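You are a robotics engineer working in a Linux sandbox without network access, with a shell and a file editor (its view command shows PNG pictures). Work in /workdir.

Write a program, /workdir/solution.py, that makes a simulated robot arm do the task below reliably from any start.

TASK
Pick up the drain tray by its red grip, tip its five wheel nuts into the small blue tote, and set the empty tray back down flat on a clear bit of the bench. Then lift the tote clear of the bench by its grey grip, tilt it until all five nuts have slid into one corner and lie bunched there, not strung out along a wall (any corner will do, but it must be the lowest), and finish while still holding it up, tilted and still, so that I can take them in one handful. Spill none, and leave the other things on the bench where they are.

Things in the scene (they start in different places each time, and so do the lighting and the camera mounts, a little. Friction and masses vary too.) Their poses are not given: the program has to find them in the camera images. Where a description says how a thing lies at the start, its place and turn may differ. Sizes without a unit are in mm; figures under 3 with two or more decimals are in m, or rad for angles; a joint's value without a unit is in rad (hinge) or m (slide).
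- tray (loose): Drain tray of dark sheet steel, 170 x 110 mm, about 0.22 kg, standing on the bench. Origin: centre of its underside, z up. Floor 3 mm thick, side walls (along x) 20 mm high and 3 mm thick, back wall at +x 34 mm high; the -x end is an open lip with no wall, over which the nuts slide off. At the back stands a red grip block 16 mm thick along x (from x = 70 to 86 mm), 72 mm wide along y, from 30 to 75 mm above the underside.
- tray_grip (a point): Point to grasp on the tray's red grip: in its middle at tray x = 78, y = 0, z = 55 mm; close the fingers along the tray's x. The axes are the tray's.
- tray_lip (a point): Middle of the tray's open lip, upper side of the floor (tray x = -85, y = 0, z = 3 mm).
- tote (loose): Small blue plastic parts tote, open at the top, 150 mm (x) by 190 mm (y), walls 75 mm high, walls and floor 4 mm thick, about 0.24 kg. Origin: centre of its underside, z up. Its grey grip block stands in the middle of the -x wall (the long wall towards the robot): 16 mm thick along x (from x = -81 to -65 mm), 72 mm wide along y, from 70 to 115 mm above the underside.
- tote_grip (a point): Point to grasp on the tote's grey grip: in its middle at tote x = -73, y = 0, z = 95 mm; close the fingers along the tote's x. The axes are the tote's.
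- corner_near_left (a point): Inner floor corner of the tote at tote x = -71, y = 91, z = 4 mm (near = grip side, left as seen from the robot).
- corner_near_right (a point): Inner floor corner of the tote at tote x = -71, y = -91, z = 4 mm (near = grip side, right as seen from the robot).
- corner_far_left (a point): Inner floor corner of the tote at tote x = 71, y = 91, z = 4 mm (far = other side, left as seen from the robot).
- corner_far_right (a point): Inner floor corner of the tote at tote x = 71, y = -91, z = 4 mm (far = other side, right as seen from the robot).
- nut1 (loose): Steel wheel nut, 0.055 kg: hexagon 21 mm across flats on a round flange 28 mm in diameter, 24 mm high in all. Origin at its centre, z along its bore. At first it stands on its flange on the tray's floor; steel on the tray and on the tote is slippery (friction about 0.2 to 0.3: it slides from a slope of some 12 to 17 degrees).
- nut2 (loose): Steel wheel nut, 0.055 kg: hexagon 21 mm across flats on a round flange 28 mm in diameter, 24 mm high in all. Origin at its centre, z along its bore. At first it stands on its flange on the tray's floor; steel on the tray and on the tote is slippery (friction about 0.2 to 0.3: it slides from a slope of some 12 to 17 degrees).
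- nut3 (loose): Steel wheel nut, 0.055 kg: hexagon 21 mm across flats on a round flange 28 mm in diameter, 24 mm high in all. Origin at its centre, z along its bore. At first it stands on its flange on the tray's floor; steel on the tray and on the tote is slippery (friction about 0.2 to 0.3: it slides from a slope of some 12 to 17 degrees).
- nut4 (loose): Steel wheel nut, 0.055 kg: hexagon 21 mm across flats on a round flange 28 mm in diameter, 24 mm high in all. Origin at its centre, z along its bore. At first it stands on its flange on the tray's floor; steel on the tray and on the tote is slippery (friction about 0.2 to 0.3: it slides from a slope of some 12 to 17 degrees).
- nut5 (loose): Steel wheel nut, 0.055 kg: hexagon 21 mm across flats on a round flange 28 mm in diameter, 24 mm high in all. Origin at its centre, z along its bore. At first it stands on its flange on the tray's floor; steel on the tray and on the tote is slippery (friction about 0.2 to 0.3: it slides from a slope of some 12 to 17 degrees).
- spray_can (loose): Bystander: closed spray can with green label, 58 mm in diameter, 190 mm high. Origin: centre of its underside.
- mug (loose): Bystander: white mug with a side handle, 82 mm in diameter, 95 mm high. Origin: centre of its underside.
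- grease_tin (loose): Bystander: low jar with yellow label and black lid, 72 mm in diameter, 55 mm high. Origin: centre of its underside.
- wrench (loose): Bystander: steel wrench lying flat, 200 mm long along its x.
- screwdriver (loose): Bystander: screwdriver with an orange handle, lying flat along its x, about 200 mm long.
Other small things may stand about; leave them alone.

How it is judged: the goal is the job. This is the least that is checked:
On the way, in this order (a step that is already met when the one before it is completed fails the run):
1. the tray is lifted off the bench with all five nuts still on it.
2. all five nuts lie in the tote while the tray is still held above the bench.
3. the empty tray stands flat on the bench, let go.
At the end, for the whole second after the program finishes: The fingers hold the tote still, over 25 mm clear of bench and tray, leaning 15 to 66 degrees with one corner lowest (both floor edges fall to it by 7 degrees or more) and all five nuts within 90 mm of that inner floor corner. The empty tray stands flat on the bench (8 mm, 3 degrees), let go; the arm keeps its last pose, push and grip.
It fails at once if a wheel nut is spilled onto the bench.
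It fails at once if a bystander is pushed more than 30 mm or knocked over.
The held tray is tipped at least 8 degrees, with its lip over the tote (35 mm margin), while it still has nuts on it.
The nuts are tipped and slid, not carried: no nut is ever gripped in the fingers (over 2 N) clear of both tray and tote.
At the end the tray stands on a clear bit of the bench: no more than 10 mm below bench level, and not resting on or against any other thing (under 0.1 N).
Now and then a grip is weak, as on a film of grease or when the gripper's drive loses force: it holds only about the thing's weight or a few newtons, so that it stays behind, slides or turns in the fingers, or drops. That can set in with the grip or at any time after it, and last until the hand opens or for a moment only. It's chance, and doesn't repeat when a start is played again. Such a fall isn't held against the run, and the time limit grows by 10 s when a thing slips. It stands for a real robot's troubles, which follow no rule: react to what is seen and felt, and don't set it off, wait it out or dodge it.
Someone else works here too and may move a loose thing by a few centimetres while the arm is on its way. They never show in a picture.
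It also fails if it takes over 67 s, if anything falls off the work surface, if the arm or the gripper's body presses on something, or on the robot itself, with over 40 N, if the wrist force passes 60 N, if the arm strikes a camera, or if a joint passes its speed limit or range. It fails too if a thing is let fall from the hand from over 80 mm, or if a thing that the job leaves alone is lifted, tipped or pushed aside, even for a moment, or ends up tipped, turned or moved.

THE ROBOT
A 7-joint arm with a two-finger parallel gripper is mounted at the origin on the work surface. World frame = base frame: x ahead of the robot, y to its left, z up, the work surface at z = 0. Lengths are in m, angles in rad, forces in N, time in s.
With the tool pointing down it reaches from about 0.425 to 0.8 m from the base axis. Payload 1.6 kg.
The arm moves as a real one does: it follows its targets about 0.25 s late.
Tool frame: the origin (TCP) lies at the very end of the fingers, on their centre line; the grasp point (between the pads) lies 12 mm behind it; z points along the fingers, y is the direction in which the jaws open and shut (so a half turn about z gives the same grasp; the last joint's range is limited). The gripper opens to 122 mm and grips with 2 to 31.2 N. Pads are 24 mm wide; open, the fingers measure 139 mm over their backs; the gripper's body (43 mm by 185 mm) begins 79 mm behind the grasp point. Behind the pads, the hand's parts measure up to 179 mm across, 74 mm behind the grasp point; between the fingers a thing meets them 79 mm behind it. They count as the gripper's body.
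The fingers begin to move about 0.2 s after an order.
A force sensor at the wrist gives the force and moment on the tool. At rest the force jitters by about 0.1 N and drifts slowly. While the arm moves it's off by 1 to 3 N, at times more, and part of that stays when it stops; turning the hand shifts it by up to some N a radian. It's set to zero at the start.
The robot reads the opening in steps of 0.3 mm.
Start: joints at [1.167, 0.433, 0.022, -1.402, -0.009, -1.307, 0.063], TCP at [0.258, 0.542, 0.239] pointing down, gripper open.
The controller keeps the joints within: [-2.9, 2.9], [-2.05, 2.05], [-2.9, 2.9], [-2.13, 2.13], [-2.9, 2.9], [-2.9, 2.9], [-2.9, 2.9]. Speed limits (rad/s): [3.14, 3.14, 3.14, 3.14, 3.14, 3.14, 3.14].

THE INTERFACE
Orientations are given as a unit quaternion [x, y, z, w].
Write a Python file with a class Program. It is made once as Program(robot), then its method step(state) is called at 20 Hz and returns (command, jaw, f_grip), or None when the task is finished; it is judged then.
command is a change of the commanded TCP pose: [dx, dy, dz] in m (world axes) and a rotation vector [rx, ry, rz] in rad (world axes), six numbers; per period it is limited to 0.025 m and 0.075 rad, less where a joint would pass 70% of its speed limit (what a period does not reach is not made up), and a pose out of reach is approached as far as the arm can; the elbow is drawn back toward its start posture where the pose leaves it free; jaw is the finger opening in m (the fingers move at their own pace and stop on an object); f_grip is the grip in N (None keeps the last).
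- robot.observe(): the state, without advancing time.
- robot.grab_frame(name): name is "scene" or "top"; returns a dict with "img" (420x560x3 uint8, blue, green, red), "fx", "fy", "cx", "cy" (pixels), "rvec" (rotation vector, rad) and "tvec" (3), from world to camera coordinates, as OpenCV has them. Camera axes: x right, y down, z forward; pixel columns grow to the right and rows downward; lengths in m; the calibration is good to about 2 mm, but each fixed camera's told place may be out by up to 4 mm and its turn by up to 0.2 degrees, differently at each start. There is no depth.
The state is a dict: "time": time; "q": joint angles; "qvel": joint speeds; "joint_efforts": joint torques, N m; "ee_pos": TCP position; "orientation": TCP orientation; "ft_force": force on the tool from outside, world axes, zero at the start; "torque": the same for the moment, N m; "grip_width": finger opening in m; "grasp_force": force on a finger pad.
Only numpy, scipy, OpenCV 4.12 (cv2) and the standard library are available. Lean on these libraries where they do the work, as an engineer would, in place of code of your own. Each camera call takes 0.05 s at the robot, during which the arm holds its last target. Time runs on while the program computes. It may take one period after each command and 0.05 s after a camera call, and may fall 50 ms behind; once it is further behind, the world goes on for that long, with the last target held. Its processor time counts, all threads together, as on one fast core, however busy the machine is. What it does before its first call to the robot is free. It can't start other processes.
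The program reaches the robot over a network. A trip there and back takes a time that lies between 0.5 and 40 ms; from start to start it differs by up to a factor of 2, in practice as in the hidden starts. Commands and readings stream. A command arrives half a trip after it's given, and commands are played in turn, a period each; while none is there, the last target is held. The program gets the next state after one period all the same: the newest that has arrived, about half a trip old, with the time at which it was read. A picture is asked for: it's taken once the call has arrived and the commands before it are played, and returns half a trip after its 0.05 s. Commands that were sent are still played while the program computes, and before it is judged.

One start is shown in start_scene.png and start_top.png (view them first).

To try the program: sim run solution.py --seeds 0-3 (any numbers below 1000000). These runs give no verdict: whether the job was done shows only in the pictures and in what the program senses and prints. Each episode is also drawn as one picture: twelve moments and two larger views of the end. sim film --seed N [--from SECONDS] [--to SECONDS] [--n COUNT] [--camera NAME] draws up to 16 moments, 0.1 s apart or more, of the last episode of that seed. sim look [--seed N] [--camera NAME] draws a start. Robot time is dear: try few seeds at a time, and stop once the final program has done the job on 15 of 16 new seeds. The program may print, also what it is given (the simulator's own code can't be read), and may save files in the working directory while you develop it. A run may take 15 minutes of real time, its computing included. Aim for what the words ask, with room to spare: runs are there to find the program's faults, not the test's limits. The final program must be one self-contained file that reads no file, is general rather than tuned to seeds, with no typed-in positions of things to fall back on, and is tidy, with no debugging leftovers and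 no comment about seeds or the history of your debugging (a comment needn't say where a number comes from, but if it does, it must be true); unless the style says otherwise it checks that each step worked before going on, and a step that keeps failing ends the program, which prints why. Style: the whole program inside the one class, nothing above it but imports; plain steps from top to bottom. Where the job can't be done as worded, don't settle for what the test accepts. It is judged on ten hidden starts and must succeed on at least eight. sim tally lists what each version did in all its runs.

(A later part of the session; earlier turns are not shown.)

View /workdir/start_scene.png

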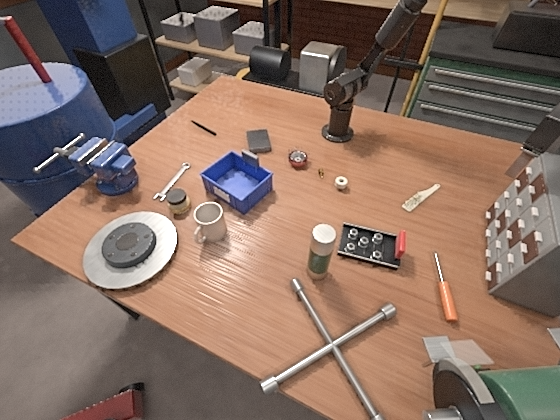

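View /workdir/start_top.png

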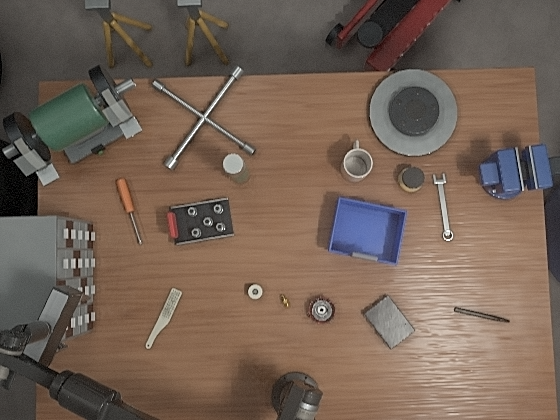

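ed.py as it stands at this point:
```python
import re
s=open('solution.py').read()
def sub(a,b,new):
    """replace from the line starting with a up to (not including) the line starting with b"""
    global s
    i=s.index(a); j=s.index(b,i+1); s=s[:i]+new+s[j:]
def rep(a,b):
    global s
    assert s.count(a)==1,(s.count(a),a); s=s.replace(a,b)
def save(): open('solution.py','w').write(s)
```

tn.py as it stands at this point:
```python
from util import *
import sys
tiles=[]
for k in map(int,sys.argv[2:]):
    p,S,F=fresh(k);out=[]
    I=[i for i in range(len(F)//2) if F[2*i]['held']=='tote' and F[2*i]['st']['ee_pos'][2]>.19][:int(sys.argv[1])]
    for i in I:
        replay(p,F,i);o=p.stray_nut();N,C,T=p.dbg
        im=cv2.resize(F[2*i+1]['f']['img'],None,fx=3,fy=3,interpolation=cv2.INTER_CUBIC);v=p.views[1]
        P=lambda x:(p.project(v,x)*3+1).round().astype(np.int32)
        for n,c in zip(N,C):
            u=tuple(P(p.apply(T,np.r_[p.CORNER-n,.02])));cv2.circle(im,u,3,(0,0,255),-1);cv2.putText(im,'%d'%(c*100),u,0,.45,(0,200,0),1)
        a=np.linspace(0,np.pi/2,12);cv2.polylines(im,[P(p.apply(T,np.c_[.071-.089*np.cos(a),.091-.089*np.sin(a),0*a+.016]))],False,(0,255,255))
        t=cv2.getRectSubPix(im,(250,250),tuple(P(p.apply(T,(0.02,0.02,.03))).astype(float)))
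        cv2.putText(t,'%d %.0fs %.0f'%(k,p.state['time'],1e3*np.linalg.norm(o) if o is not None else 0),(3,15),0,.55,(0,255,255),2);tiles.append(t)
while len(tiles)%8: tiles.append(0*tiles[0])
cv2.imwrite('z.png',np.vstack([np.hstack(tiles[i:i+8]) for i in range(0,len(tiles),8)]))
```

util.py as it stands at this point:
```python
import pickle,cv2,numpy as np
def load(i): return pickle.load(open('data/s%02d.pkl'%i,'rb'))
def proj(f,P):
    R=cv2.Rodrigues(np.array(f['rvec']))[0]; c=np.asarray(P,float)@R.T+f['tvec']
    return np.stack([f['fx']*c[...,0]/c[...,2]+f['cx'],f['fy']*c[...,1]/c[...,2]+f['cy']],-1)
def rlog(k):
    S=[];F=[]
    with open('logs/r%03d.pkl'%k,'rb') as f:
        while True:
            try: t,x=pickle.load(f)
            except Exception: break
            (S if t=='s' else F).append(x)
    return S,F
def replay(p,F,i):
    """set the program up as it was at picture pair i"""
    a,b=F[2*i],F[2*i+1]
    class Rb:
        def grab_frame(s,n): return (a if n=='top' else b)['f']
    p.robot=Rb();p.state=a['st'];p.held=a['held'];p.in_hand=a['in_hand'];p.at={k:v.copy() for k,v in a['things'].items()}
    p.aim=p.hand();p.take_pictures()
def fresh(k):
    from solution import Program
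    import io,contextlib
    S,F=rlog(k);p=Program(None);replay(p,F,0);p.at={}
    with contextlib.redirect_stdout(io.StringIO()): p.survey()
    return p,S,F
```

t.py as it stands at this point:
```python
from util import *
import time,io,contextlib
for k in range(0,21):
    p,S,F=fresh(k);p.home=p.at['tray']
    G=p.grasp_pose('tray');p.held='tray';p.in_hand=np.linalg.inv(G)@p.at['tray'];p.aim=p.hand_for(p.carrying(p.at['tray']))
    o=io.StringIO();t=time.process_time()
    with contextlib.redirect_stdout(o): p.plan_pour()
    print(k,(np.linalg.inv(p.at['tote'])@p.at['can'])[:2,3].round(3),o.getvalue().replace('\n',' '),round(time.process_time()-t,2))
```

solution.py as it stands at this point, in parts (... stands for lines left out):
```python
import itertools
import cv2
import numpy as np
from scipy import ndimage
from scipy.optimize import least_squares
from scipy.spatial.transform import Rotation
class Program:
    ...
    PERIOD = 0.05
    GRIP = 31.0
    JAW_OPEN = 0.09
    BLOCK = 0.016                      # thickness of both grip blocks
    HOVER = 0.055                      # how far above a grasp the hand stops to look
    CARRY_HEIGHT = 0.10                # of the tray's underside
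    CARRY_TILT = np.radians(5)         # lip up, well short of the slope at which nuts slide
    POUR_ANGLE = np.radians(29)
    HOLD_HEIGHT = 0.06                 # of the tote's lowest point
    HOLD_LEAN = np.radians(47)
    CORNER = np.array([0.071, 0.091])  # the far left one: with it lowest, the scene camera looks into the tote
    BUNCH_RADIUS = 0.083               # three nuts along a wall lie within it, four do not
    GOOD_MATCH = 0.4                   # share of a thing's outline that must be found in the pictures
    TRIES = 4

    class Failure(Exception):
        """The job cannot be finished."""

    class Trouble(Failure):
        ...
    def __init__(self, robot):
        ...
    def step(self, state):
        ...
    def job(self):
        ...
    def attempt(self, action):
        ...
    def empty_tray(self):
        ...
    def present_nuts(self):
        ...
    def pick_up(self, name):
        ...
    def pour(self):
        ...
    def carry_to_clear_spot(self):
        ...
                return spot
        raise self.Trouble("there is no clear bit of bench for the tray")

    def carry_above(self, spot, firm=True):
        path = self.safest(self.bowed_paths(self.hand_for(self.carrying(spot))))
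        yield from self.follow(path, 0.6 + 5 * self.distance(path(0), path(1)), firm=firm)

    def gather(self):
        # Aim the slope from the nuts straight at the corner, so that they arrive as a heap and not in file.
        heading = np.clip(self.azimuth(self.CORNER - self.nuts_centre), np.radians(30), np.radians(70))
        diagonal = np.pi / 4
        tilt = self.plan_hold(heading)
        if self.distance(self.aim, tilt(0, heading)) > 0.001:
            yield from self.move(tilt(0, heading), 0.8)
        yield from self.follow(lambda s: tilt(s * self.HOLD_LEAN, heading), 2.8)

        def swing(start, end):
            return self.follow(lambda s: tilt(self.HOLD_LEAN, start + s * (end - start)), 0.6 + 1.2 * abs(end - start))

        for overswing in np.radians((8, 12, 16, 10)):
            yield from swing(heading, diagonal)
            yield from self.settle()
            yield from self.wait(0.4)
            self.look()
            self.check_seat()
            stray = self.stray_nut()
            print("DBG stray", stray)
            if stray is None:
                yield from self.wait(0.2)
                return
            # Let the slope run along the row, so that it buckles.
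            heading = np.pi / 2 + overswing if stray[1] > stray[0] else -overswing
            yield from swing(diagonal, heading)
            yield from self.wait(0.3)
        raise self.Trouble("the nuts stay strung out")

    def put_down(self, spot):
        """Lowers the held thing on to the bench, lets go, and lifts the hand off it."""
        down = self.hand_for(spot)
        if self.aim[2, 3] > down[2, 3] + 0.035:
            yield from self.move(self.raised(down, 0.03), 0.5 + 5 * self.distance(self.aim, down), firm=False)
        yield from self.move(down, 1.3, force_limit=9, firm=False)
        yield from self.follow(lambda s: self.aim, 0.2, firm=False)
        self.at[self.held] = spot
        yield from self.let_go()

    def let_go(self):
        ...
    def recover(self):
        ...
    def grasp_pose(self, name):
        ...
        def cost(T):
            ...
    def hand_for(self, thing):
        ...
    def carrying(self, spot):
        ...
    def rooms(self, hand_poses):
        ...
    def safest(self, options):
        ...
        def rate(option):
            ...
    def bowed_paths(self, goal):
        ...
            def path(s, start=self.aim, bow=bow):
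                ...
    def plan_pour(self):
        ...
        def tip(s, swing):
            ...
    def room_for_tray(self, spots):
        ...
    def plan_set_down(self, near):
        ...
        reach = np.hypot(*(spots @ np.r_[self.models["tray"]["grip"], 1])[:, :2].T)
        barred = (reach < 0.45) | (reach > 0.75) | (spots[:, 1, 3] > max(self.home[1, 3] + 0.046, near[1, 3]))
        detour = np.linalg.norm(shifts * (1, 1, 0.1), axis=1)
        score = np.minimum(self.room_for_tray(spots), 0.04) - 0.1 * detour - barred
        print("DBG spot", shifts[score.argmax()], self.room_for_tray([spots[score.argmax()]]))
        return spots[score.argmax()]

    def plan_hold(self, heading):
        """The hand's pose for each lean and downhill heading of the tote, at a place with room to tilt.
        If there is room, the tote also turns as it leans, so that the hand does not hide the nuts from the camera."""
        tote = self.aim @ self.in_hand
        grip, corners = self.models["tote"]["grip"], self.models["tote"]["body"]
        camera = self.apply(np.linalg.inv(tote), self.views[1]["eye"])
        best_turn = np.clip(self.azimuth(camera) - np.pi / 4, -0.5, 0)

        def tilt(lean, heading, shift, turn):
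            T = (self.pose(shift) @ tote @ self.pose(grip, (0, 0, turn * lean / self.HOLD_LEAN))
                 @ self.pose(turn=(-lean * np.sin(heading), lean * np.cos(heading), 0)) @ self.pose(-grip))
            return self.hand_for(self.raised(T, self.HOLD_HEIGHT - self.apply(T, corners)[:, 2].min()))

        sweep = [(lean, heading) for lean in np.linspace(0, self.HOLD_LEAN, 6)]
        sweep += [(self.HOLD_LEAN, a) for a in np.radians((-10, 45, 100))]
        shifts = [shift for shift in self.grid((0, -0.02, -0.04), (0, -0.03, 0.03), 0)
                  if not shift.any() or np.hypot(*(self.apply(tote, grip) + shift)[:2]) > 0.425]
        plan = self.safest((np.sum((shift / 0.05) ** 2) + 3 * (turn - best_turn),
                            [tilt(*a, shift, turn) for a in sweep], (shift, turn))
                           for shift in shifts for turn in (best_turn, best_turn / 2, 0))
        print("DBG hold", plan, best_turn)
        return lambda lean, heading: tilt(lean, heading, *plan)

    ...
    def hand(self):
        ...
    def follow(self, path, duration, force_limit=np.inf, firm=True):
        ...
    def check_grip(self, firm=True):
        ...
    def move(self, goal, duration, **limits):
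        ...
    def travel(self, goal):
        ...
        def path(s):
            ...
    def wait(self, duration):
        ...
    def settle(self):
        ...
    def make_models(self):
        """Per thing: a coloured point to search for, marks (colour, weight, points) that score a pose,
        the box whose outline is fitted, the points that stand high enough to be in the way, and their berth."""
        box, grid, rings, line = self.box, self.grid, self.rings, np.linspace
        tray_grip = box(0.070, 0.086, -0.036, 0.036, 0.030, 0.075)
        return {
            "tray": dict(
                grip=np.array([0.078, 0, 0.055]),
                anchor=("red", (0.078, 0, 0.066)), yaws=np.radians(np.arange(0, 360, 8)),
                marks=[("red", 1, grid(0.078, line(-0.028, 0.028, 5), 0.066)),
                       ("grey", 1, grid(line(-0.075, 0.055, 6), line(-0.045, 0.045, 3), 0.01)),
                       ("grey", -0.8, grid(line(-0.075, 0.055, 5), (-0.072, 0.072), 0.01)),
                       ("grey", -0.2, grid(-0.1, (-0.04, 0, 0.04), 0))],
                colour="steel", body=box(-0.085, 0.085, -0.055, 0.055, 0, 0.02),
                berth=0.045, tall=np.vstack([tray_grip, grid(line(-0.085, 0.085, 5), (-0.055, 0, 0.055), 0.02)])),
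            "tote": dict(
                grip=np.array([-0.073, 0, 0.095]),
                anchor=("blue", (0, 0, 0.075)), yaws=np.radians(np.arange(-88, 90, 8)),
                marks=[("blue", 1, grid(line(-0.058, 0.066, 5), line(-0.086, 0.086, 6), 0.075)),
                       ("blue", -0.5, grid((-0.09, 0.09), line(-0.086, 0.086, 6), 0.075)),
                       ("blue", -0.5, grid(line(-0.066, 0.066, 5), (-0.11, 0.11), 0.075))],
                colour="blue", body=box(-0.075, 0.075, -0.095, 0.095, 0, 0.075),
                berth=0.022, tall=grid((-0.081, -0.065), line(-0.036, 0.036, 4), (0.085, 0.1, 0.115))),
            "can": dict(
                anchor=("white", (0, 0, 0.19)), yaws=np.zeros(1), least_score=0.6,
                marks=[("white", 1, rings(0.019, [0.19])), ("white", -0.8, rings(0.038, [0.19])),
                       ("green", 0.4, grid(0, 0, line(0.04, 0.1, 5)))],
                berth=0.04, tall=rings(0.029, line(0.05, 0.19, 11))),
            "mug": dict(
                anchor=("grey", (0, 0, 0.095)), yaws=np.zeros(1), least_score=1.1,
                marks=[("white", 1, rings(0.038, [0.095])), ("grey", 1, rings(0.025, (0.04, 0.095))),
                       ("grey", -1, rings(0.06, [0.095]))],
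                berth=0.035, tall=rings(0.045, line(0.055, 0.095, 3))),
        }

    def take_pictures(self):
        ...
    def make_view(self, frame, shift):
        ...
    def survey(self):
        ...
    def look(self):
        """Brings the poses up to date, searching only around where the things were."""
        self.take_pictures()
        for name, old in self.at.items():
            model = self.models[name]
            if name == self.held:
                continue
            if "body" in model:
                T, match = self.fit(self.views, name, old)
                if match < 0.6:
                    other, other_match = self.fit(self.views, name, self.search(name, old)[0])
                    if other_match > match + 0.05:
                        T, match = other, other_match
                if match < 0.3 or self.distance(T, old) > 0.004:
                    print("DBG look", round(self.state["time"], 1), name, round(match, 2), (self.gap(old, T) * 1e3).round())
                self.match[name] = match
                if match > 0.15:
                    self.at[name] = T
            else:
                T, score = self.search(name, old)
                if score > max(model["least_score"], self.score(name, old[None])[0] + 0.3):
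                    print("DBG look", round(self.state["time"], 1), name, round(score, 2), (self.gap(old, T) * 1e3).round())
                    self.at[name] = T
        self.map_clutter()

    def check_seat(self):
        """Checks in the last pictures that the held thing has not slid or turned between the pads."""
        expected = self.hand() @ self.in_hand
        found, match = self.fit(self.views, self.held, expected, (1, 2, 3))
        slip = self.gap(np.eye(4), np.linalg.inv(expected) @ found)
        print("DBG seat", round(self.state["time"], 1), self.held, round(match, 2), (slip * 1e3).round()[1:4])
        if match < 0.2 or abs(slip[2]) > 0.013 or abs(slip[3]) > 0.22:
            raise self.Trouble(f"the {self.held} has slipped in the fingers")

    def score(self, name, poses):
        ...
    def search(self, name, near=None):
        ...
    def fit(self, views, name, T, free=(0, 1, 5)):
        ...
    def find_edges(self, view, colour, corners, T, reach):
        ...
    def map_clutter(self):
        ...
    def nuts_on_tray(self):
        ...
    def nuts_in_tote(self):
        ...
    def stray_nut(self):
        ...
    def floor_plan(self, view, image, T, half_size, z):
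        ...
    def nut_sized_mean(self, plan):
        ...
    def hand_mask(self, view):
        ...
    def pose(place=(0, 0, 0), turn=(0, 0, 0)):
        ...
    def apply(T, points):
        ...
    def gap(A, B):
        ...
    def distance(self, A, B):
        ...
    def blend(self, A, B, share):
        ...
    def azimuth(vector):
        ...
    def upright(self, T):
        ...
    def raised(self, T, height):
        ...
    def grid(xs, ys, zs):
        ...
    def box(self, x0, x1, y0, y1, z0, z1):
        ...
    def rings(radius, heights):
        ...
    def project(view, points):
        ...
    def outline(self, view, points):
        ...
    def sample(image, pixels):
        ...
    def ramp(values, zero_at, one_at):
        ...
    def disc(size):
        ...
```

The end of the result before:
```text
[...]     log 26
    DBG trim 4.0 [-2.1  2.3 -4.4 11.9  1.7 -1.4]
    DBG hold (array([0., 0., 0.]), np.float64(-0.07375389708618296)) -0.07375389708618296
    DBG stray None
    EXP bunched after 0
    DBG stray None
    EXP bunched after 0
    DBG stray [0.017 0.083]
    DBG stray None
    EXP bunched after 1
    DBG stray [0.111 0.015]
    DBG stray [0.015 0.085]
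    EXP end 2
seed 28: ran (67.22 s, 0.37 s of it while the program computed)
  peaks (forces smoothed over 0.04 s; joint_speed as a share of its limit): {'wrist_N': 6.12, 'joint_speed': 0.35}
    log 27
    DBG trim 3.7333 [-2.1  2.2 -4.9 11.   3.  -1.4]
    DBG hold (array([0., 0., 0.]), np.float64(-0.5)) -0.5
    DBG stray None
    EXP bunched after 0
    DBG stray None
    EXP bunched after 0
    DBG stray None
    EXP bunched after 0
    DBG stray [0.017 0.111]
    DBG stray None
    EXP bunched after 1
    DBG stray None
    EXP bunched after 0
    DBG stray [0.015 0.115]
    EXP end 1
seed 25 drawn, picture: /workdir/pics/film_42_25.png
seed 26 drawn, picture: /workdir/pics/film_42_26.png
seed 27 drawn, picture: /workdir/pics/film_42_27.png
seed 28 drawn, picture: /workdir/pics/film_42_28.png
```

```bash
cd /workdir; cat > e9.py <<'E'
from ed import sub,rep,save
sub("    def gather(self)","    def put_down",'''    def gather(self):
        diagonal = np.pi / 4
        tilt = self.plan_hold()
        if self.distance(self.aim, tilt(0, diagonal)) > 0.001:
            yield from self.move(tilt(0, diagonal), 0.8)
        for attempt in range(3):
            if attempt:
                # Level out and send the nuts back to the right-hand wall, for a fresh run at the corner.
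                yield from self.follow(lambda s: tilt((1 - s) * self.HOLD_LEAN, diagonal), 1.6)
                yield from self.follow(lambda s: tilt(np.sin(np.pi * s) * self.BACK_LEAN, self.BACK_HEADING), 4.0)
                self.nuts_centre = np.array([0, -0.07])
            # Aim the slope from the nuts straight at the corner, so that they arrive as a heap and not in file.
            heading = np.clip(self.azimuth(self.CORNER - self.nuts_centre), np.radians(30), np.radians(70))
            yield from self.follow(lambda s: tilt(s * self.HOLD_LEAN, heading), 2.8)
            yield from self.follow(lambda s: tilt(self.HOLD_LEAN, heading + s * (diagonal - heading)), 1.0)
            yield from self.settle()
            yield from self.wait(0.4)
            self.look()
            self.check_seat()
            stray = self.stray_nut()
            print("DBG stray", stray)
            if stray is None:
                yield from self.wait(0.2)
                return
            print(f"{self.state['time']:.1f} s: the nuts are strung out along a wall")
        raise self.Failure("the nuts will not bunch in the corner")

''')
rep('''yield from self.follow(lambda s: tilt(np.sin(np.pi * s) * self.BACK_LEAN, self.BACK_HEADING), 4.0)''','''yield from self.follow(lambda s: tilt(s * self.BACK_LEAN, self.BACK_HEADING), 1.4)
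                yield from self.wait(0.3)
                yield from self.follow(lambda s: tilt((1 - s) * self.BACK_LEAN, self.BACK_HEADING), 1.1)''')
rep("    CORNER = ","""    BACK_LEAN = np.radians(30)         # to slide the nuts back out of the corner ...
    BACK_HEADING = np.radians(-103)    # ... downhill in this direction from the tote's x
    CORNER = """)
rep("def plan_hold(self, heading):","def plan_hold(self):")
sub("        sweep = [(lean","        shifts = [shift",'''        sweep = [(lean, np.radians(60)) for lean in np.linspace(0, self.HOLD_LEAN, 6)]
        sweep += [(self.HOLD_LEAN, np.pi / 4), (self.BACK_LEAN, self.BACK_HEADING)]
''')
save()
E
python3 e9.py
python3 - <<'E'
s=open('/workdir/solution.py').read()
s=s.replace('''        for attempt in range(3):
''','''        spoil=[112,-22]*3
        if int(self._f.name[6:9])%2: spoil=spoil[1:]
        for attempt in range(3):
''').replace('''            if stray is None:
                yield from self.wait(0.2)
                return
''','''            if attempt<2:
                h=np.radians(spoil.pop(0))
                yield from self.follow(lambda s: tilt(self.HOLD_LEAN, diagonal+s*(h-diagonal)), 1.6)
                yield from self.follow(lambda s: tilt(self.HOLD_LEAN, h+s*(diagonal-h)), 1.5)
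                yield from self.wait(.3); self.look(); print('EXP spoiled',self.stray_nut())
''')
open('/workdir/exp.py','w').write(s+open('/workdir/wrap.txt').read())
E
sim run exp.py --seeds 25-28 | grep "seed\|peaks\|log\|EXP\|stray\|hold\|grip\|trim\|seat.*tote"; python3 tn.py 5 30 31 32 33
```

View /workdir/z.png

```text
seed 25: ran (61.41 s, 0.25 s of it while the program computed)
  peaks (forces smoothed over 0.04 s; joint_speed as a share of its limit): {'wrist_N': 5.2, 'joint_speed': 0.48}
    log 32
    DBG trim 3.7833 [-2.1  2.2 -4.9  9.8  4.1 -1.4]
    DBG seat 29.3 tote 0.59 [ -0.   1. -39.]
    DBG hold (array([-0.02,  0.  ,  0.  ]), np.float64(-0.17541892073097776)) -0.17541892073097776
    DBG seat 34.8 tote 0.58 [ 6. -1. 65.]
    DBG stray None
    EXP spoiled None
    DBG seat 47.4 tote 0.58 [ 6. -0. 70.]
    DBG stray None
    EXP spoiled [0.015 0.087]
    DBG seat 60.0 tote 0.58 [ 6. -0. 68.]
    DBG stray None
seed 26: ran (61.67 s, 0.32 s of it while the program computed)
  peaks (forces smoothed over 0.04 s; joint_speed as a share of its limit): {'wrist_N': 5.88, 'joint_speed': 0.61}
    log 31
    DBG trim 2.95 [-2.1  1.8 -6.7  5.1  9.  -1.7]
    DBG seat 29.6 tote 0.43 [  0.  -0. -13.]
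    DBG hold (array([-0.02, -0.03,  0.  ]), np.float64(-0.22207748558742646)) -0.22207748558742646
    DBG seat 35.0 tote 0.58 [4. 1. 8.]
    DBG stray None
    EXP spoiled None
    DBG seat 47.7 tote 0.6 [4. 1. 9.]
    DBG stray None
    EXP spoiled None
    DBG seat 60.3 tote 0.6 [ 4.  1. 13.]
    DBG stray [0.015 0.085]
seed 27: ran (63.42 s, 0.52 s of it while the program computed)
  peaks (forces smoothed over 0.04 s; joint_speed as a share of its limit): {'wrist_N': 6.75, 'joint_speed': 0.56}; upsets: ['tote was moved 32 mm at 10.3 s']
    log 33
    DBG trim 3.95 [-2.1  2.3 -4.4 11.9  1.7 -1.4]
    DBG seat 32.1 tote 0.56 [ -0.   2. -50.]
    DBG hold (array([0., 0., 0.]), np.float64(-0.08446757877588651)) -0.08446757877588651
    DBG seat 36.8 tote 0.72 [ 1.  6. 10.]
    DBG stray None
    EXP spoiled [0.021 0.117]
    DBG seat 49.4 tote 0.71 [ 1.  6. 11.]
    DBG stray None
    EXP spoiled [0.103 0.017]
    DBG seat 62.0 tote 0.71 [ 1.  6. 12.]
    DBG stray None
seed 28: ran (61.1 s, 0.36 s of it while the program computed)
  peaks (forces smoothed over 0.04 s; joint_speed as a share of its limit): {'wrist_N': 6.64, 'joint_speed': 0.4}
    log 30
    DBG trim 3.7 [-2.1  2.2 -4.9 11.   3.  -1.4]
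    DBG seat 29.8 tote 0.59 [  1.   4. -21.]
    DBG hold (array([0., 0., 0.]), np.float64(-0.5)) -0.5
    DBG seat 34.5 tote 0.61 [ 1.  5. 39.]
    DBG stray None
    EXP spoiled None
    DBG seat 47.1 tote 0.61 [ 2.  5. 33.]
    DBG stray None
    EXP spoiled [0.013 0.113]
    DBG seat 59.7 tote 0.61 [ 2.  5. 29.]
    DBG stray None
seed 25 drawn, picture: /workdir/pics/film_46_25.png
seed 26 drawn, picture: /workdir/pics/film_46_26.png
seed 27 drawn, picture: /workdir/pics/film_46_27.png
seed 28 drawn, picture: /workdir/pics/film_46_28.png
```

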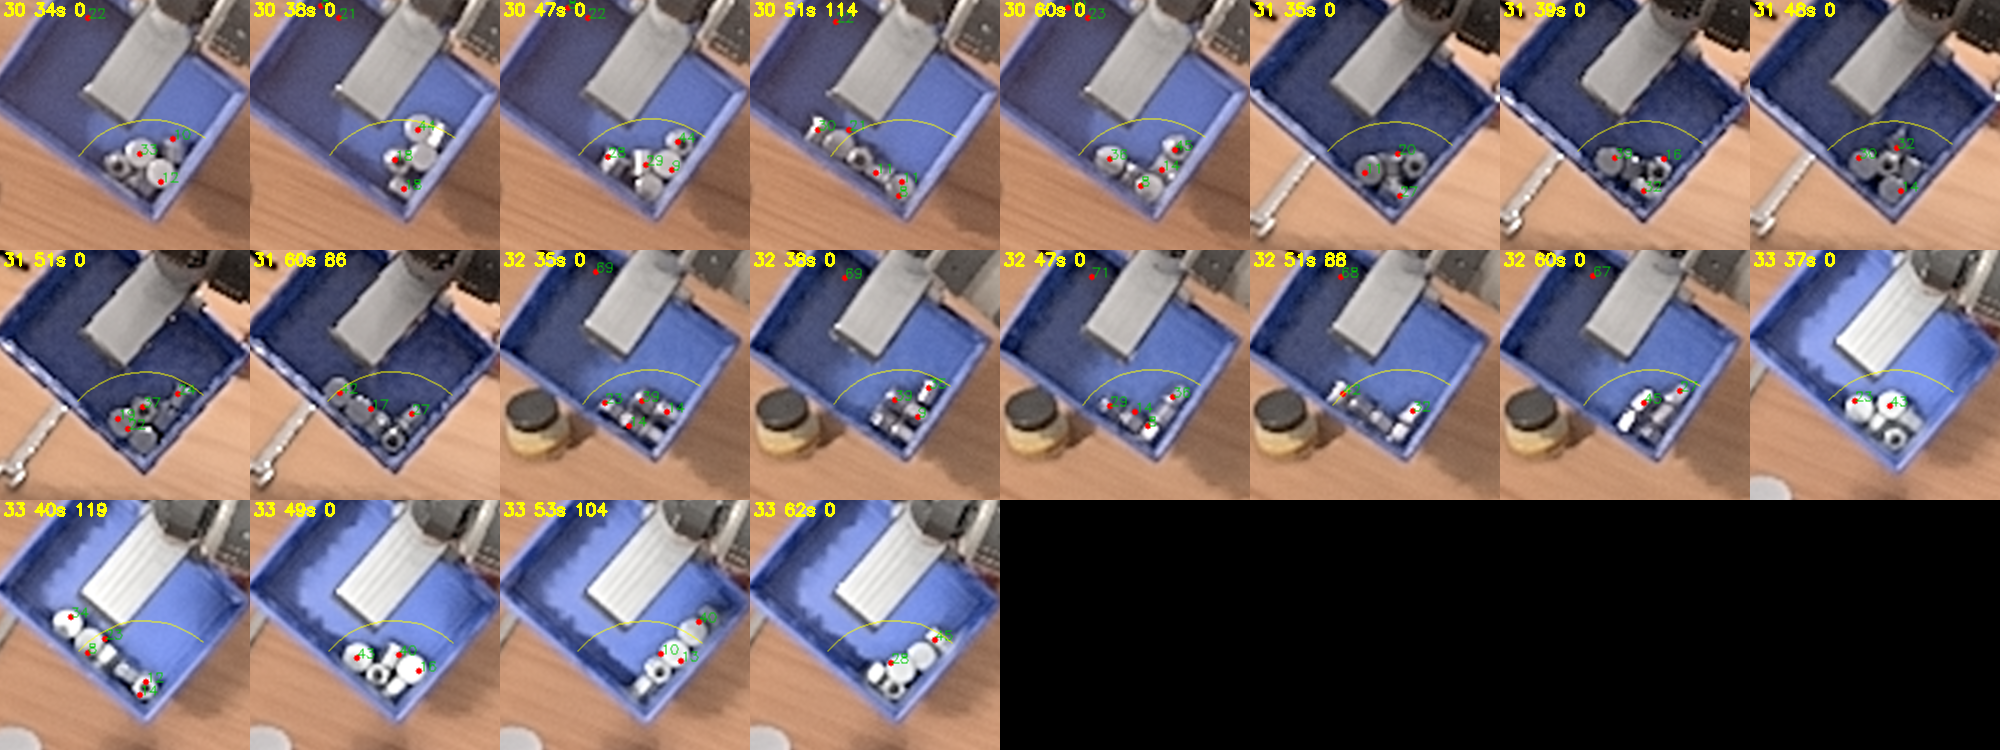

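```bash
cd /workdir; cat > t.py <<'E'
from util import *
import io,contextlib
for k,t in((2,10.0),(13,10.6),(16,10.7),(25,9.9),(22,22.3),(26,10.4),(33,10.3)):
    p,S,F=fresh(k);s=min(S,key=lambda s:abs(s['time']-t));d=s['ee_pos']-p.at['tote'][:3,3]
    print(k,np.linalg.norm(d).round(3),np.hypot(*d[:2]).round(3),'next look in',round(min(f['st']['time'] for f in F if f['st']['time']>t)-t,2))
M=[]
for k in range(34):
    S,F=rlog(k);from solution import Program
    p=Program(None);replay(p,F,0);p.at={}
    o=io.StringIO()
    with contextlib.redirect_stdout(o):p.survey()
    M.append([float(l.split()[2]) for l in o.getvalue().splitlines()]+[np.linalg.norm(p.camera_shift['top'])])
print(np.min(M,0),np.max(M,0))
E
python3 t.py
```

```text
2 0.299 0.262 next look in 1.02
13 0.278 0.244 next look in 0.97
16 0.275 0.239 next look in 0.87
25 0.289 0.253 next look in 0.69
22 0.28 0.244 next look in 0.73
26 0.29 0.251 next look in 0.81
33 0.296 0.258 next look in 0.85
[8.90000000e-01 1.38000000e+00 3.80000000e-01 4.50000000e-01
 2.69475082e-04] [1.17       1.84       0.86       0.8        0.00674782]
```

```bash
cd /workdir; cp solution.py dbg_solution.py; cat > e10.py <<'E'
import ed,re
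from ed import sub,rep,save
rep('''                if match < 0.3 or self.distance(T, old) > 0.004:
''','')
ed.s=''.join(l for l in ed.s.splitlines(True) if 'DBG' not in l)
rep("BUNCH_RADIUS = 0.083               # three nuts along a wall lie within it, four do not","BUNCH_RADIUS = 0.081               # a nut along a wall further than this from the corner is a stray")
rep('abs(slip[2]) > 0.013 or','abs(slip[2]) > self.models[self.held]["most_slide"] or')
rep("grip=np.array([0.078, 0, 0.055]),","grip=np.array([0.078, 0, 0.055]), most_slide=0.013,")
rep("grip=np.array([-0.073, 0, 0.095]),","grip=np.array([-0.073, 0, 0.095]), most_slide=0.02,")
save()
E
python3 e10.py; cat solution.py
```

```text
import itertools

import cv2
import numpy as np
from scipy import ndimage
from scipy.optimize import least_squares
from scipy.spatial.transform import Rotation


class Program:
    """Tips the nuts from the tray into the tote, then holds the tote up with the nuts in one corner.

    Poses are 4x4 matrices, units are m, rad, N and s. Steps that move the arm are generators
    that yield one command per period.
    """

    PERIOD = 0.05
    GRIP = 31.0
    JAW_OPEN = 0.09
    BLOCK = 0.016                      # thickness of both grip blocks
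    HOVER = 0.055                      # how far above a grasp the hand stops to look
    CARRY_HEIGHT = 0.10                # of the tray's underside
    CARRY_TILT = np.radians(5)         # lip up, well short of the slope at which nuts slide
    POUR_ANGLE = np.radians(29)
    HOLD_HEIGHT = 0.06                 # of the tote's lowest point
    HOLD_LEAN = np.radians(47)
    BACK_LEAN = np.radians(30)         # to slide the nuts back out of the corner ...
    BACK_HEADING = np.radians(-103)    # ... downhill in this direction from the tote's x
    CORNER = np.array([0.071, 0.091])  # the far left one: with it lowest, the scene camera looks into the tote
    BUNCH_RADIUS = 0.081               # a nut along a wall further than this from the corner is a stray
    GOOD_MATCH = 0.4                   # share of a thing's outline that must be found in the pictures
    TRIES = 4

    class Failure(Exception):
        """The job cannot be finished."""

    class Trouble(Failure):
        """A step did not work, but may if it is tried again."""

    def __init__(self, robot):
        self.robot = robot
        self.models = self.make_models()
        self.hand_parts = [self.box(-0.022, 0.022, -0.093, 0.093, -0.150, -0.086),   # body
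                           self.box(-0.014, 0.014, -0.022, 0.022, -0.086, 0),        # fingers, closed on a grip
                           self.box(-0.035, 0.035, -0.035, 0.035, -0.300, -0.150)]   # wrist
        self.state = None
        self.aim = None              # where the hand is meant to be
        self.start = None            # the hand's first pose, where it hides nothing
        self.jaw = self.JAW_OPEN
        self.held = None             # name of the thing in the fingers
        self.in_hand = None          # its pose in the tool frame
        self.at = {}                 # poses of the things that stand on the bench
        self.camera_shift = {"top": np.zeros(3), "scene": np.zeros(3)}
        self.views = None
        self.clutter = None          # where the top camera has seen something on the bench
        self.home = None             # where the tray stood at first
        self.match = {}              # how much of each outline was found at the last look
        self.poured = False
        self.nuts_centre = np.zeros(2)
        self.steps = self.job()

    def step(self, state):
        self.state = state
        try:
            return next(self.steps, None)
        except self.Failure as why:
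            print(f"Stopped: {why}")
            return None

    # ------------------------------------------------------------------ the job

    def job(self):
        self.aim = self.start = self.hand()
        self.survey()
        self.home = self.at["tray"]
        yield from self.attempt(self.empty_tray)
        yield from self.attempt(self.present_nuts)
        print("Done: the tote is held tilted, with the nuts bunched in its far left corner.")

    def attempt(self, action):
        for tries_left in reversed(range(self.TRIES)):
            try:
                return (yield from action())
            except self.Trouble as why:
                print(f"{self.state['time']:.1f} s: {why}")
                yield from self.recover()
                if not tries_left:
                    raise self.Failure(f"{action.__name__} failed {self.TRIES} times, the last time because {why}")

    def empty_tray(self):
        yield from self.pick_up("tray")
        if not self.poured:
            yield from self.pour()
        for _ in range(self.TRIES):
            spot = yield from self.carry_to_clear_spot()
            nuts = self.nuts_in_tote()
            if len(nuts) == 5 or not self.nuts_on_tray():
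                break
            yield from self.pour()
        else:
            raise self.Trouble("nuts stay on the tray")
        yield from self.put_down(spot)
        if len(nuts) < 3:  # two may lie hidden under the others
            raise self.Failure(f"the tray is empty, but the count of nuts in the tote is only {len(nuts)}")
        self.nuts_centre = nuts.mean(0)
        self.look()
        if self.match["tray"] < self.GOOD_MATCH or self.distance(spot, self.at["tray"]) > 0.02:
            raise self.Trouble("the tray does not stand flat where it was set down")

    def present_nuts(self):
        yield from self.pick_up("tote")
        yield from self.gather()

    def pick_up(self, name):
        # Go down on the grip block, and look again at each stop in case the thing was moved.
        for _ in range(self.TRIES):
            grasp = self.grasp_pose(name)
            yield from self.travel(grasp @ self.pose((0, 0, -self.HOVER)))
            yield from self.settle()
            self.look()
            if self.distance(grasp, self.grasp_pose(name)) > 0.015:
                continue
            grasp = self.grasp_pose(name)
            if (yield from self.move(grasp, 0.9, force_limit=8)):
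                yield from self.settle()
                self.look()
                if self.distance(grasp, self.grasp_pose(name)) < 0.01:
                    break
            yield from self.move(grasp @ self.pose((0, 0, -self.HOVER)), 0.7)
        else:
            raise self.Trouble(f"the fingers did not get around the {name}'s grip")

        # Closing centres the block between the pads, but leaves it where it is along them.
        empty_force = self.state["ft_force"][2]
        self.jaw = 0.0
        yield from self.wait(0.85)
        self.held = name
        self.in_hand = np.linalg.inv(grasp) @ self.at[name]
        self.in_hand[1, 3] -= self.apply(self.in_hand, self.models[name]["grip"])[1]
        self.check_grip()

        place = self.upright(self.at[name])
        lifted = self.carrying(place) if name == "tray" else self.raised(place, self.HOLD_HEIGHT)
        yield from self.move(self.hand_for(lifted), 1.3 if name == "tray" else 1.0)
        yield from self.wait(0.3)
        if empty_force - self.state["ft_force"][2] < 1.0:
            raise self.Trouble(f"the {name} did not come up with the hand")
        self.look()
        self.check_seat()

    def pour(self):
        for _ in range(self.TRIES):
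            tote = self.at["tote"]
            path, tip = self.plan_pour()
            yield from self.follow(path, 0.7 + 6 * self.distance(path(0), path(1)))
            yield from self.settle()
            self.look()
            if self.distance(tote, self.at["tote"]) < 0.006:
                break
        else:
            raise self.Trouble("the tote does not stay in place")

        # With the lip over the tote, a weakening grip is no reason to stop: the nuts can only fall into it.
        yield from self.follow(tip, 3.4, firm=False)
        yield from self.follow(lambda s: tip(1), 0.6, firm=False)
        self.poured = True
        yield from self.follow(lambda s: tip(1 - s), 1.5, firm=False)

    def carry_to_clear_spot(self):
        for _ in range(self.TRIES):
            spot = self.plan_set_down(self.home)
            yield from self.carry_above(spot)
            yield from self.settle()
            self.look()
            self.check_seat()
            if self.room_for_tray([spot])[0] > 0.006:
                return spot
        raise self.Trouble("there is no clear bit of bench for the tray")

    def carry_above(self, spot, firm=True):
        path = self.safest(self.bowed_paths(self.hand_for(self.carrying(spot))))
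        yield from self.follow(path, 0.6 + 5 * self.distance(path(0), path(1)), firm=firm)

    def gather(self):
        diagonal = np.pi / 4
        tilt = self.plan_hold()
        if self.distance(self.aim, tilt(0, diagonal)) > 0.001:
            yield from self.move(tilt(0, diagonal), 0.8)
        for attempt in range(3):
            if attempt:
                # Level out and send the nuts back to the right-hand wall, for a fresh run at the corner.
                yield from self.follow(lambda s: tilt((1 - s) * self.HOLD_LEAN, diagonal), 1.6)
                yield from self.follow(lambda s: tilt(s * self.BACK_LEAN, self.BACK_HEADING), 1.4)
                yield from self.wait(0.3)
                yield from self.follow(lambda s: tilt((1 - s) * self.BACK_LEAN, self.BACK_HEADING), 1.1)
                self.nuts_centre = np.array([0, -0.07])
            # Aim the slope from the nuts straight at the corner, so that they arrive as a heap and not in file.
            heading = np.clip(self.azimuth(self.CORNER - self.nuts_centre), np.radians(30), np.radians(70))
            yield from self.follow(lambda s: tilt(s * self.HOLD_LEAN, heading), 2.8)
            yield from self.follow(lambda s: tilt(self.HOLD_LEAN, heading + s * (diagonal - heading)), 1.0)
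            yield from self.settle()
            yield from self.wait(0.4)
            self.look()
            self.check_seat()
            stray = self.stray_nut()
            if stray is None:
                yield from self.wait(0.2)
                return
            print(f"{self.state['time']:.1f} s: the nuts are strung out along a wall")
        raise self.Failure("the nuts will not bunch in the corner")

    def put_down(self, spot):
        """Lowers the held thing on to the bench, lets go, and lifts the hand off it."""
        down = self.hand_for(spot)
        if self.aim[2, 3] > down[2, 3] + 0.035:
            yield from self.move(self.raised(down, 0.03), 0.5 + 5 * self.distance(self.aim, down), firm=False)
        yield from self.move(down, 1.3, force_limit=9, firm=False)
        yield from self.follow(lambda s: self.aim, 0.2, firm=False)
        self.at[self.held] = spot
        yield from self.let_go()

    def let_go(self):
        self.held, self.jaw = None, self.JAW_OPEN
        yield from self.wait(0.6)
        yield from self.move(self.aim @ self.pose((0, 0, -0.07)), 0.7)
        yield from self.wait(0.15)

    def recover(self):
        """Gets whatever is in the fingers on to the bench, opens them, and finds the things again."""
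        try:
            if self.held:
                self.check_grip(firm=False)
                spot, now = self.at[self.held], self.aim @ self.in_hand
                if self.held == "tray" and np.hypot(*(now - spot)[:2, 3]) > 0.025:
                    spot = self.plan_set_down(self.upright(now))
                    yield from self.carry_above(spot, firm=False)
                yield from self.put_down(spot)
            else:
                yield from self.let_go()
        except self.Trouble:  # it has dropped, and is looked for below the hand
            self.at[self.held] = self.upright(self.hand() @ self.in_hand)
            yield from self.let_go()
        self.look()
        if min(self.match.values()) < self.GOOD_MATCH:
            yield from self.travel(self.raised(self.start, 0.03))
            yield from self.wait(0.3)
            self.survey()

    # ------------------------------------------------------------------ planning

    def grasp_pose(self, name):
        """Of the two grasps on the thing's grip block, the one that keeps the last joint well within its range."""
        grip = self.at[name] @ self.pose(self.models[name]["grip"])
        grasps = [grip @ self.pose(turn=(0, 0, a)) @ self.pose((0, 0, -0.012), (np.pi, 0, 0))
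                  for a in (np.pi / 2, -np.pi / 2)]
        turn_to_come = 0.5 if name == "tote" else 0

        def cost(T):
            last_joint = np.angle(complex(*T[:2, 3]) / complex(*T[:2, 0]))
            return abs(last_joint + turn_to_come) + 0.3 * abs(last_joint - self.state["q"][6])

        return min(grasps, key=cost)

    def hand_for(self, thing):
        return thing @ np.linalg.inv(self.in_hand)

    def carrying(self, spot):
        """The tray's pose when it is carried above the spot."""
        return self.raised(spot, self.CARRY_HEIGHT) @ self.pose(turn=(0, self.CARRY_TILT, 0))

    def rooms(self, hand_poses):
        """For each other thing, its distance from the hand and its load at each pose; negative inside."""
        frames = np.array([(T, T @ self.in_hand) for T in hand_poses])
        boxes = np.array([self.hand_parts[0], self.models[self.held]["body"]])
        rooms = {}
        for name in self.at.keys() - {self.held}:
            local = (self.apply(self.at[name], self.models[name]["tall"]) - frames[:, :, None, :3, 3]) @ frames[..., :3, :3]
            outside = np.maximum(boxes[:, :1] - local, local - boxes[:, -1:])
            apart = np.linalg.norm(outside.clip(0), axis=-1)
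            rooms[name] = np.where(apart > 0, apart, outside[..., :2].max(-1)).min((1, 2))
        return rooms

    def safest(self, options):
        """Of the options (cost, hand poses, plan), the plan that best keeps each thing's berth for its cost."""
        def rate(option):
            rooms = self.rooms(option[1])
            short = [((self.models[name]["berth"] - room).clip(0) / 0.01) ** 2 for name, room in rooms.items()]
            return option[0] + sum(s.max() + s.mean() for s in short), rooms, option[2]

        _, rooms, plan = min(map(rate, options), key=lambda rated: rated[0])
        for name in rooms.keys() & {"can", "mug"}:
            if rooms[name].min() < 0:
                raise self.Trouble(f"the {name} is in the way")
        return plan

    def bowed_paths(self, goal):
        """Ways to the goal, straight or bowed sideways: (cost, poses on the way, path)."""
        for bow in (0, -0.025, 0.025, -0.05, 0.05, -0.08, -0.11):
            def path(s, start=self.aim, bow=bow):
                return self.pose((4 * s * (1 - s) * bow, 0, 0)) @ self.blend(start, goal, s)
            yield (bow / 0.08) ** 2, [path(s) for s in np.linspace(0.1, 1, 13)], path

    def plan_pour(self):
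        """A path that brings the lip over the tote's left end, and the path that tips the tray there.
        The tray lies along the tote, or swung towards the robot if something stands in the way."""
        tote = self.at["tote"]

        def tip(s, swing):
            # The lip ends midway between the tote's grip block and its far wall. It moves in and
            # sinks as the tray tips, just so far that the underside stays off the rim.
            x, y = 0.003 + 0.02 * swing, 0.025 + 0.02 * swing ** 2
            lip_to_rim = (0.091 - y - 0.055 * np.sin(swing)) / np.cos(swing)
            angle = s * self.POUR_ANGLE - (1 - s) * self.CARRY_TILT
            z = self.CARRY_HEIGHT - (lip_to_rim + 0.02) * np.tan(angle)
            lip = tote @ self.pose((x, y, z), (0, 0, np.pi / 2 + swing)) @ self.pose((0.03 * (1 - s) ** 3, 0, 0))
< truncated lines 316-480 >
...m, -0.35, -0.15)
        view["steel"] = np.maximum(view["grey"], ramp(g - wood_light, -0.6, -1.0) * (1 - view["blue"]))
        view["white"] = view["grey"] * ramp(g - wood_light, -0.1, 0.15) * ramp(warm, -0.16, -0.08)
        view["wood"] = ramp(abs(warm - wood_warm), 0.25, 0.15) * ramp(abs(rosy - wood_rosy), 0.15, 0.08)
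        return view

    def survey(self):
        """Finds everything from scratch. The first time, it also brings the two cameras into agreement."""
        self.take_pictures()
        first = not self.at
        for name in ("can", "mug"):
            T, score = self.search(name)
            if score > self.models[name]["least_score"]:
                self.at[name] = T
        for name in ("tray", "tote"):
            self.at[name], match = self.fit(self.views, name, self.search(name)[0])
            if match < (0.25 if first else self.GOOD_MATCH):
                raise self.Failure(f"the {name} is not to be seen standing flat on the bench")
        if first:
            places = np.array([[self.fit([view], name, self.at[name])[0][:3, 3] for name in ("tray", "tote")]
                               for view in self.views])
            for view, name, own in zip(self.views, self.camera_shift, places):
                self.camera_shift[name] = (own - places.mean(0)).mean(0)
                view["P"] = view["P"] @ self.pose(self.camera_shift[name])
            for name in ("tray", "tote"):
                self.at[name] = self.fit(self.views, name, self.at[name])[0]
        self.map_clutter()

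    def look(self):
        """Brings the poses up to date, searching only around where the things were."""
        self.take_pictures()
        for name, old in self.at.items():
            model = self.models[name]
            if name == self.held:
                continue
            if "body" in model:
                T, match = self.fit(self.views, name, old)
                if match < 0.6:
                    other, other_match = self.fit(self.views, name, self.search(name, old)[0])
                    if other_match > match + 0.05:
                        T, match = other, other_match
                self.match[name] = match
                if match > 0.15:
                    self.at[name] = T
            else:
                T, score = self.search(name, old)
                if score > max(model["least_score"], self.score(name, old[None])[0] + 0.3):
                    self.at[name] = T
        self.map_clutter()

    def check_seat(self):
        """Checks in the last pictures that the held thing has not slid or turned between the pads."""
        expected = self.hand() @ self.in_hand
        found, match = self.fit(self.views, self.held, expected, (1, 2, 3))
        slip = self.gap(np.eye(4), np.linalg.inv(expected) @ found)
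        if match < 0.2 or abs(slip[2]) > self.models[self.held]["most_slide"] or abs(slip[3]) > 0.22:
            raise self.Trouble(f"the {self.held} has slipped in the fingers")

    def score(self, name, poses):
        total = 0
        for view, (colour, weight, points) in itertools.product(self.views, self.models[name]["marks"]):
            world = points @ poses[:, :3, :3].transpose(0, 2, 1) + poses[:, None, :3, 3]
            total = total + weight * self.sample(view[colour], self.project(view, world)).mean(1)
        return total / len(self.views)

    def search(self, name, near=None):
        """The best upright pose and its score, on a coarse grid over the bench or around the pose `near`."""
        colour, anchor = self.models[name]["anchor"]
        yaws = self.models[name]["yaws"]
        if near is None:
            spots = self.grid(np.arange(0.35, 0.92, 0.008), np.arange(-0.5, 0.52, 0.008), anchor[2])
        else:
            span = np.arange(-0.072, 0.073, 0.008)
            spots = self.grid(span, span, 0) + self.apply(near, anchor)
            yaws = yaws[np.cos(yaws - self.azimuth(near[:, 0])) > np.cos(0.45)]
        seen = np.array([self.sample(view[colour], self.project(view, spots)) > 0.5 for view in self.views])
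        spots = spots[seen.all(0) if near is None else seen.any(0)]
        if not len(spots):
            return np.eye(4), -np.inf
        turns = np.array([self.pose(turn=(0, 0, yaw)) @ self.pose(-np.array(anchor)) for yaw in yaws])
        poses = np.tile(turns, (len(spots), 1, 1))
        poses[:, :3, 3] += np.repeat(spots, len(yaws), axis=0)
        scores = self.score(name, poses)
        return poses[scores.argmax()], scores.max()

    def fit(self, views, name, T, free=(0, 1, 5)):
        """Moves the pose, along the free axes, until its outline lies on the thing's edges.
        Returns it with the share of the outline that matches."""
        model, free = self.models[name], list(free)
        match = 0.0
        for reach in (6, 4, 3):
            found = [self.find_edges(view, model["colour"], model["body"], T, reach) for view in views]
            slopes, offsets, good = (np.concatenate(column) for column in zip(*found))
            if good.sum() < 12:
                return T, 0.0
            A = np.vstack([slopes[good][:, free], np.diag(np.array([30, 30, 30, 3, 3, 3])[free])])
            y = np.r_[offsets[good], np.zeros(len(free))]
            result = least_squares(lambda d: A @ d - y, np.zeros(len(free)), lambda d: A.copy(),
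                                   loss="soft_l1", f_scale=0.7, x_scale="jac", ftol=1e-3)
            change = np.zeros(6)
            change[free] = result.x
            T = T @ self.pose(change[:3], change[3:])
            match = np.sum(abs(result.fun[:-len(free)]) < 1.5) / len(good)
        return T, match

    def find_edges(self, view, colour, corners, T, reach):
        """For points on a box's outline: how they move across it with the pose, how far off the
        colour's edge is (pixels), and whether that is a true edge, not that of something in front."""
        pixels = self.project(view, self.apply(T, corners))
        hull = cv2.convexHull(pixels.astype(np.float32), returnPoints=False)[:, 0]
        points, normals = [], []
        for i, j in zip(hull, np.roll(hull, -1)):
            dx, dy = pixels[j] - pixels[i]
            count = int(np.hypot(dx, dy) / 2.5)
            points.append(np.linspace(corners[i], corners[j], count + 2)[1:-1])
            normals.append(np.tile(np.array([dy, -dx]) / np.hypot(dx, dy), (count, 1)))
        points, normals = np.vstack(points), np.vstack(normals)
        at = self.project(view, self.apply(T, points))
        steps = np.arange(-reach, reach + 0.1, 0.5)
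        inner, outer = (self.sample(view[colour], at[:, None] + (steps + side)[:, None] * normals[:, None])
                        for side in (-1.5, 1.5))
        strength = (inner - outer).max(1)
        peak = (inner - outer - 0.7 * strength[:, None]).clip(1e-9)
        offsets = peak @ steps / peak.sum(1)
        beyond = at + (offsets[:, None] + 3.5) * normals
        good = (strength > 0.4) & (self.sample(view["wood"], beyond) > 0.3)
        moved = [self.project(view, self.apply(T @ self.pose(d[:3], d[3:]), points)) for d in 1e-4 * np.eye(6)]
        return ((np.array(moved) - at) * normals).sum(2).T / 1e-4, offsets, good

    def map_clutter(self):
        """Marks what is not bare bench, the tray apart. Where the arm hides it, the old marks stay."""
        top = self.views[0]
        hues = np.clip(128 + 150 * np.dstack([top["warm"] - 0.4, top["rosy"]]), 0, 255).astype(np.uint8)
        odd_hue = np.hypot(*(m.astype(np.float32) - cv2.medianBlur(m, 21) for m in cv2.split(hues))) > 15
        dark_spot = cv2.morphologyEx(top["light"], cv2.MORPH_BLACKHAT, self.disc(7)) > 0.4
        clutter = odd_hue | dark_spot | (top["grey"] > 0.8) | (top["blue"] > 0.5)
        if self.clutter is not None:
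            solid = ndimage.binary_dilation(clutter | (top["steel"] > 0.4), iterations=3)
            blobs = ndimage.label(solid)[0]
            hidden = np.isin(blobs, np.unique(blobs[self.hand_mask(top) & solid]))
            clutter = np.where(hidden, self.clutter, clutter)
        if self.held != "tray":
            corners = np.vstack([self.models["tray"]["body"], self.models["tray"]["tall"]])
            clutter &= ~ndimage.binary_dilation(self.outline(top, self.apply(self.at["tray"], corners)), iterations=5)
        self.clutter = clutter

    def nuts_on_tray(self):
        """Whether either camera sees a bright nut on the dark floor of the held tray."""
        T = self.hand() @ self.in_hand
        for view in self.views:
            bright = self.ramp(cv2.morphologyEx(view["light"], cv2.MORPH_TOPHAT, self.disc(15)), 0.4, 0.7)
            plan, _ = self.floor_plan(view, bright * ~self.hand_mask(view), T, (0.080, 0.040), 0.024)
            if self.nut_sized_mean(plan).max() > 0.5:
                return True
        return False

    def nuts_in_tote(self):
        """Centres (x, y) of the nuts in the standing tote: sharp patches, less blue than the floor, seen from above."""
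        top, tote = self.views[0], self.at["tote"]
        floor = cv2.morphologyEx(top["warm"], cv2.MORPH_OPEN, self.disc(25))
        pale = self.ramp((top["warm"] - floor) / np.maximum(-floor, 0.25), 0.3, 0.6)
        detail = abs(top["light"] - cv2.GaussianBlur(top["light"], (0, 0), 2))
        sharp = self.ramp(cv2.GaussianBlur(detail, (0, 0), 2), 0.02, 0.04)
        opening = self.outline(top, self.apply(tote, self.grid((-0.069, 0.069), (-0.089, 0.089), 0.075)))
        plan, places = self.floor_plan(top, pale * sharp * opening * ~self.hand_mask(top), tote, (0.070, 0.090), 0.018)
        nuts = []
        while len(nuts) < 5:
            cover = self.nut_sized_mean(plan)
            best = np.unravel_index(cover.argmax(), cover.shape)
            if cover[best] < 0.45:
                break
            nuts.append(places[best])
            plan[np.linalg.norm(places - places[best], axis=2) < 0.017] = 0
        return np.array(nuts).reshape(-1, 2)

    def stray_nut(self):
        """How far (along x, along y) the last nut of a row along a wall lies from the held tote's low corner,
        or None if no nut is seen that far out. Unlike glare, it stands out from the floor on all its open sides."""
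        view = self.views[1]
        tote = self.fit([view], "tote", self.hand() @ self.in_hand, (0, 1))[0]
        seen, places = self.floor_plan(view, 1.0 * ~self.hand_mask(view), tote, (0.070, 0.090), 0.02)
        offsets = self.CORNER - places
        share = self.nut_sized_mean(seen)
        patch, contrast = {}, {}
        for channel in ("warm", "light"):
            plan = self.floor_plan(view, view[channel], tote, (0.070, 0.090), 0.02)[0]
            patch[channel] = self.nut_sized_mean(plan * seen) / np.maximum(share, 0.01)
            floor = np.where(seen > 0.5, cv2.GaussianBlur(plan, (0, 0), 1.5), np.nan)
            around = [ndimage.shift(floor, cells, order=0, cval=np.nan)
                      for cells in ((12, 0), (9, 9), (0, 12), (10, -6), (-6, 10))]
            inward = np.where(offsets[..., 0] < offsets[..., 1], around[3], around[4])
            contrast[channel] = np.nan_to_num(patch[channel] - np.fmax.reduce(around[:3] + [inward]))
        nut = np.maximum(contrast["warm"], 0.7 * contrast["light"]) * (share > 0.6) * (patch["warm"] > -0.3)
        reach = np.linalg.norm(offsets, axis=2)
        strays = ((nut == ndimage.maximum_filter(nut, 11)) & (nut > 0.15)
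                  & (offsets.min(2) < 0.026) & (reach > self.BUNCH_RADIUS) & (reach < 0.13))
        return max(offsets[strays], key=np.linalg.norm, default=None)

    def floor_plan(self, view, image, T, half_size, z):
        """The image resampled, in 2 mm cells, on a plane of the frame T, and each cell's (x, y)."""
        xs, ys = (np.arange(-half, half + 0.001, 0.002) for half in half_size)
        points = self.grid(xs, ys, z).reshape(len(xs), len(ys), 3)
        return self.sample(image, self.project(view, self.apply(T, points))), points[..., :2]

    def nut_sized_mean(self, plan):
        return cv2.filter2D(plan, -1, self.disc(11) / self.disc(11).sum(), borderType=cv2.BORDER_CONSTANT)

    def hand_mask(self, view):
        parts = [self.outline(view, self.apply(self.hand(), part)) for part in self.hand_parts]
        return ndimage.binary_dilation(np.any(parts, axis=0), iterations=2)

    # ------------------------------------------------------------------ geometry and image helpers

    @staticmethod
    def pose(place=(0, 0, 0), turn=(0, 0, 0)):
        T = np.eye(4)
        T[:3, :3] = cv2.Rodrigues(np.array(turn, float))[0]
        T[:3, 3] = place
        return T

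    @staticmethod
    def apply(T, points):
        return np.asarray(points) @ T[:3, :3].T + T[:3, 3]

    @staticmethod
    def gap(A, B):
        """The shift and the rotation vector, in world axes, that take pose A to pose B."""
        return np.r_[B[:3, 3] - A[:3, 3], Rotation.from_matrix(B[:3, :3] @ A[:3, :3].T).as_rotvec()]

    def distance(self, A, B):
        """How far apart two poses are; a turn counts as its sweep at 0.1 m."""
        return np.linalg.norm(self.gap(A, B) * (1, 1, 1, 0.1, 0.1, 0.1))

    def blend(self, A, B, share):
        change = share * self.gap(A, B)
        T = self.pose(turn=change[3:]) @ A
        T[:3, 3] = A[:3, 3] + change[:3]
        return T

    @staticmethod
    def azimuth(vector):
        return np.arctan2(vector[1], vector[0])

    def upright(self, T):
        """The pose set flat on the bench."""
        return self.pose((T[0, 3], T[1, 3], 0), (0, 0, self.azimuth(T[:, 0])))

    def raised(self, T, height):
        return self.pose((0, 0, height)) @ T

    @staticmethod
    def grid(xs, ys, zs):
        return np.stack(np.meshgrid(xs, ys, zs, indexing="ij"), -1).reshape(-1, 3).astype(float)

    def box(self, x0, x1, y0, y1, z0, z1):
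        return self.grid((x0, x1), (y0, y1), (z0, z1))

    @staticmethod
    def rings(radius, heights):
        angles = np.linspace(0, 2 * np.pi, 12, endpoint=False)
        return np.array([(radius * np.cos(a), radius * np.sin(a), z) for z in heights for a in angles])

    @staticmethod
    def project(view, points):
        rays = np.asarray(points) @ view["P"][:, :3].T + view["P"][:, 3]
        return rays[..., :2] / rays[..., 2:]

    def outline(self, view, points):
        """Mask of the convex hull of the points, as the camera sees it."""
        mask = np.zeros(view["light"].shape, np.uint8)
        cv2.fillConvexPoly(mask, cv2.convexHull(self.project(view, points).round().astype(np.int32)), 1)
        return mask > 0

    @staticmethod
    def sample(image, pixels):
        return ndimage.map_coordinates(image, pixels.reshape(-1, 2).T[::-1], order=1).reshape(pixels.shape[:-1])

    @staticmethod
    def ramp(values, zero_at, one_at):
        return np.clip((values - zero_at) / (one_at - zero_at), 0, 1)

    @staticmethod
    def disc(size):
        return cv2.getStructuringElement(cv2.MORPH_ELLIPSE, (size, size))
```

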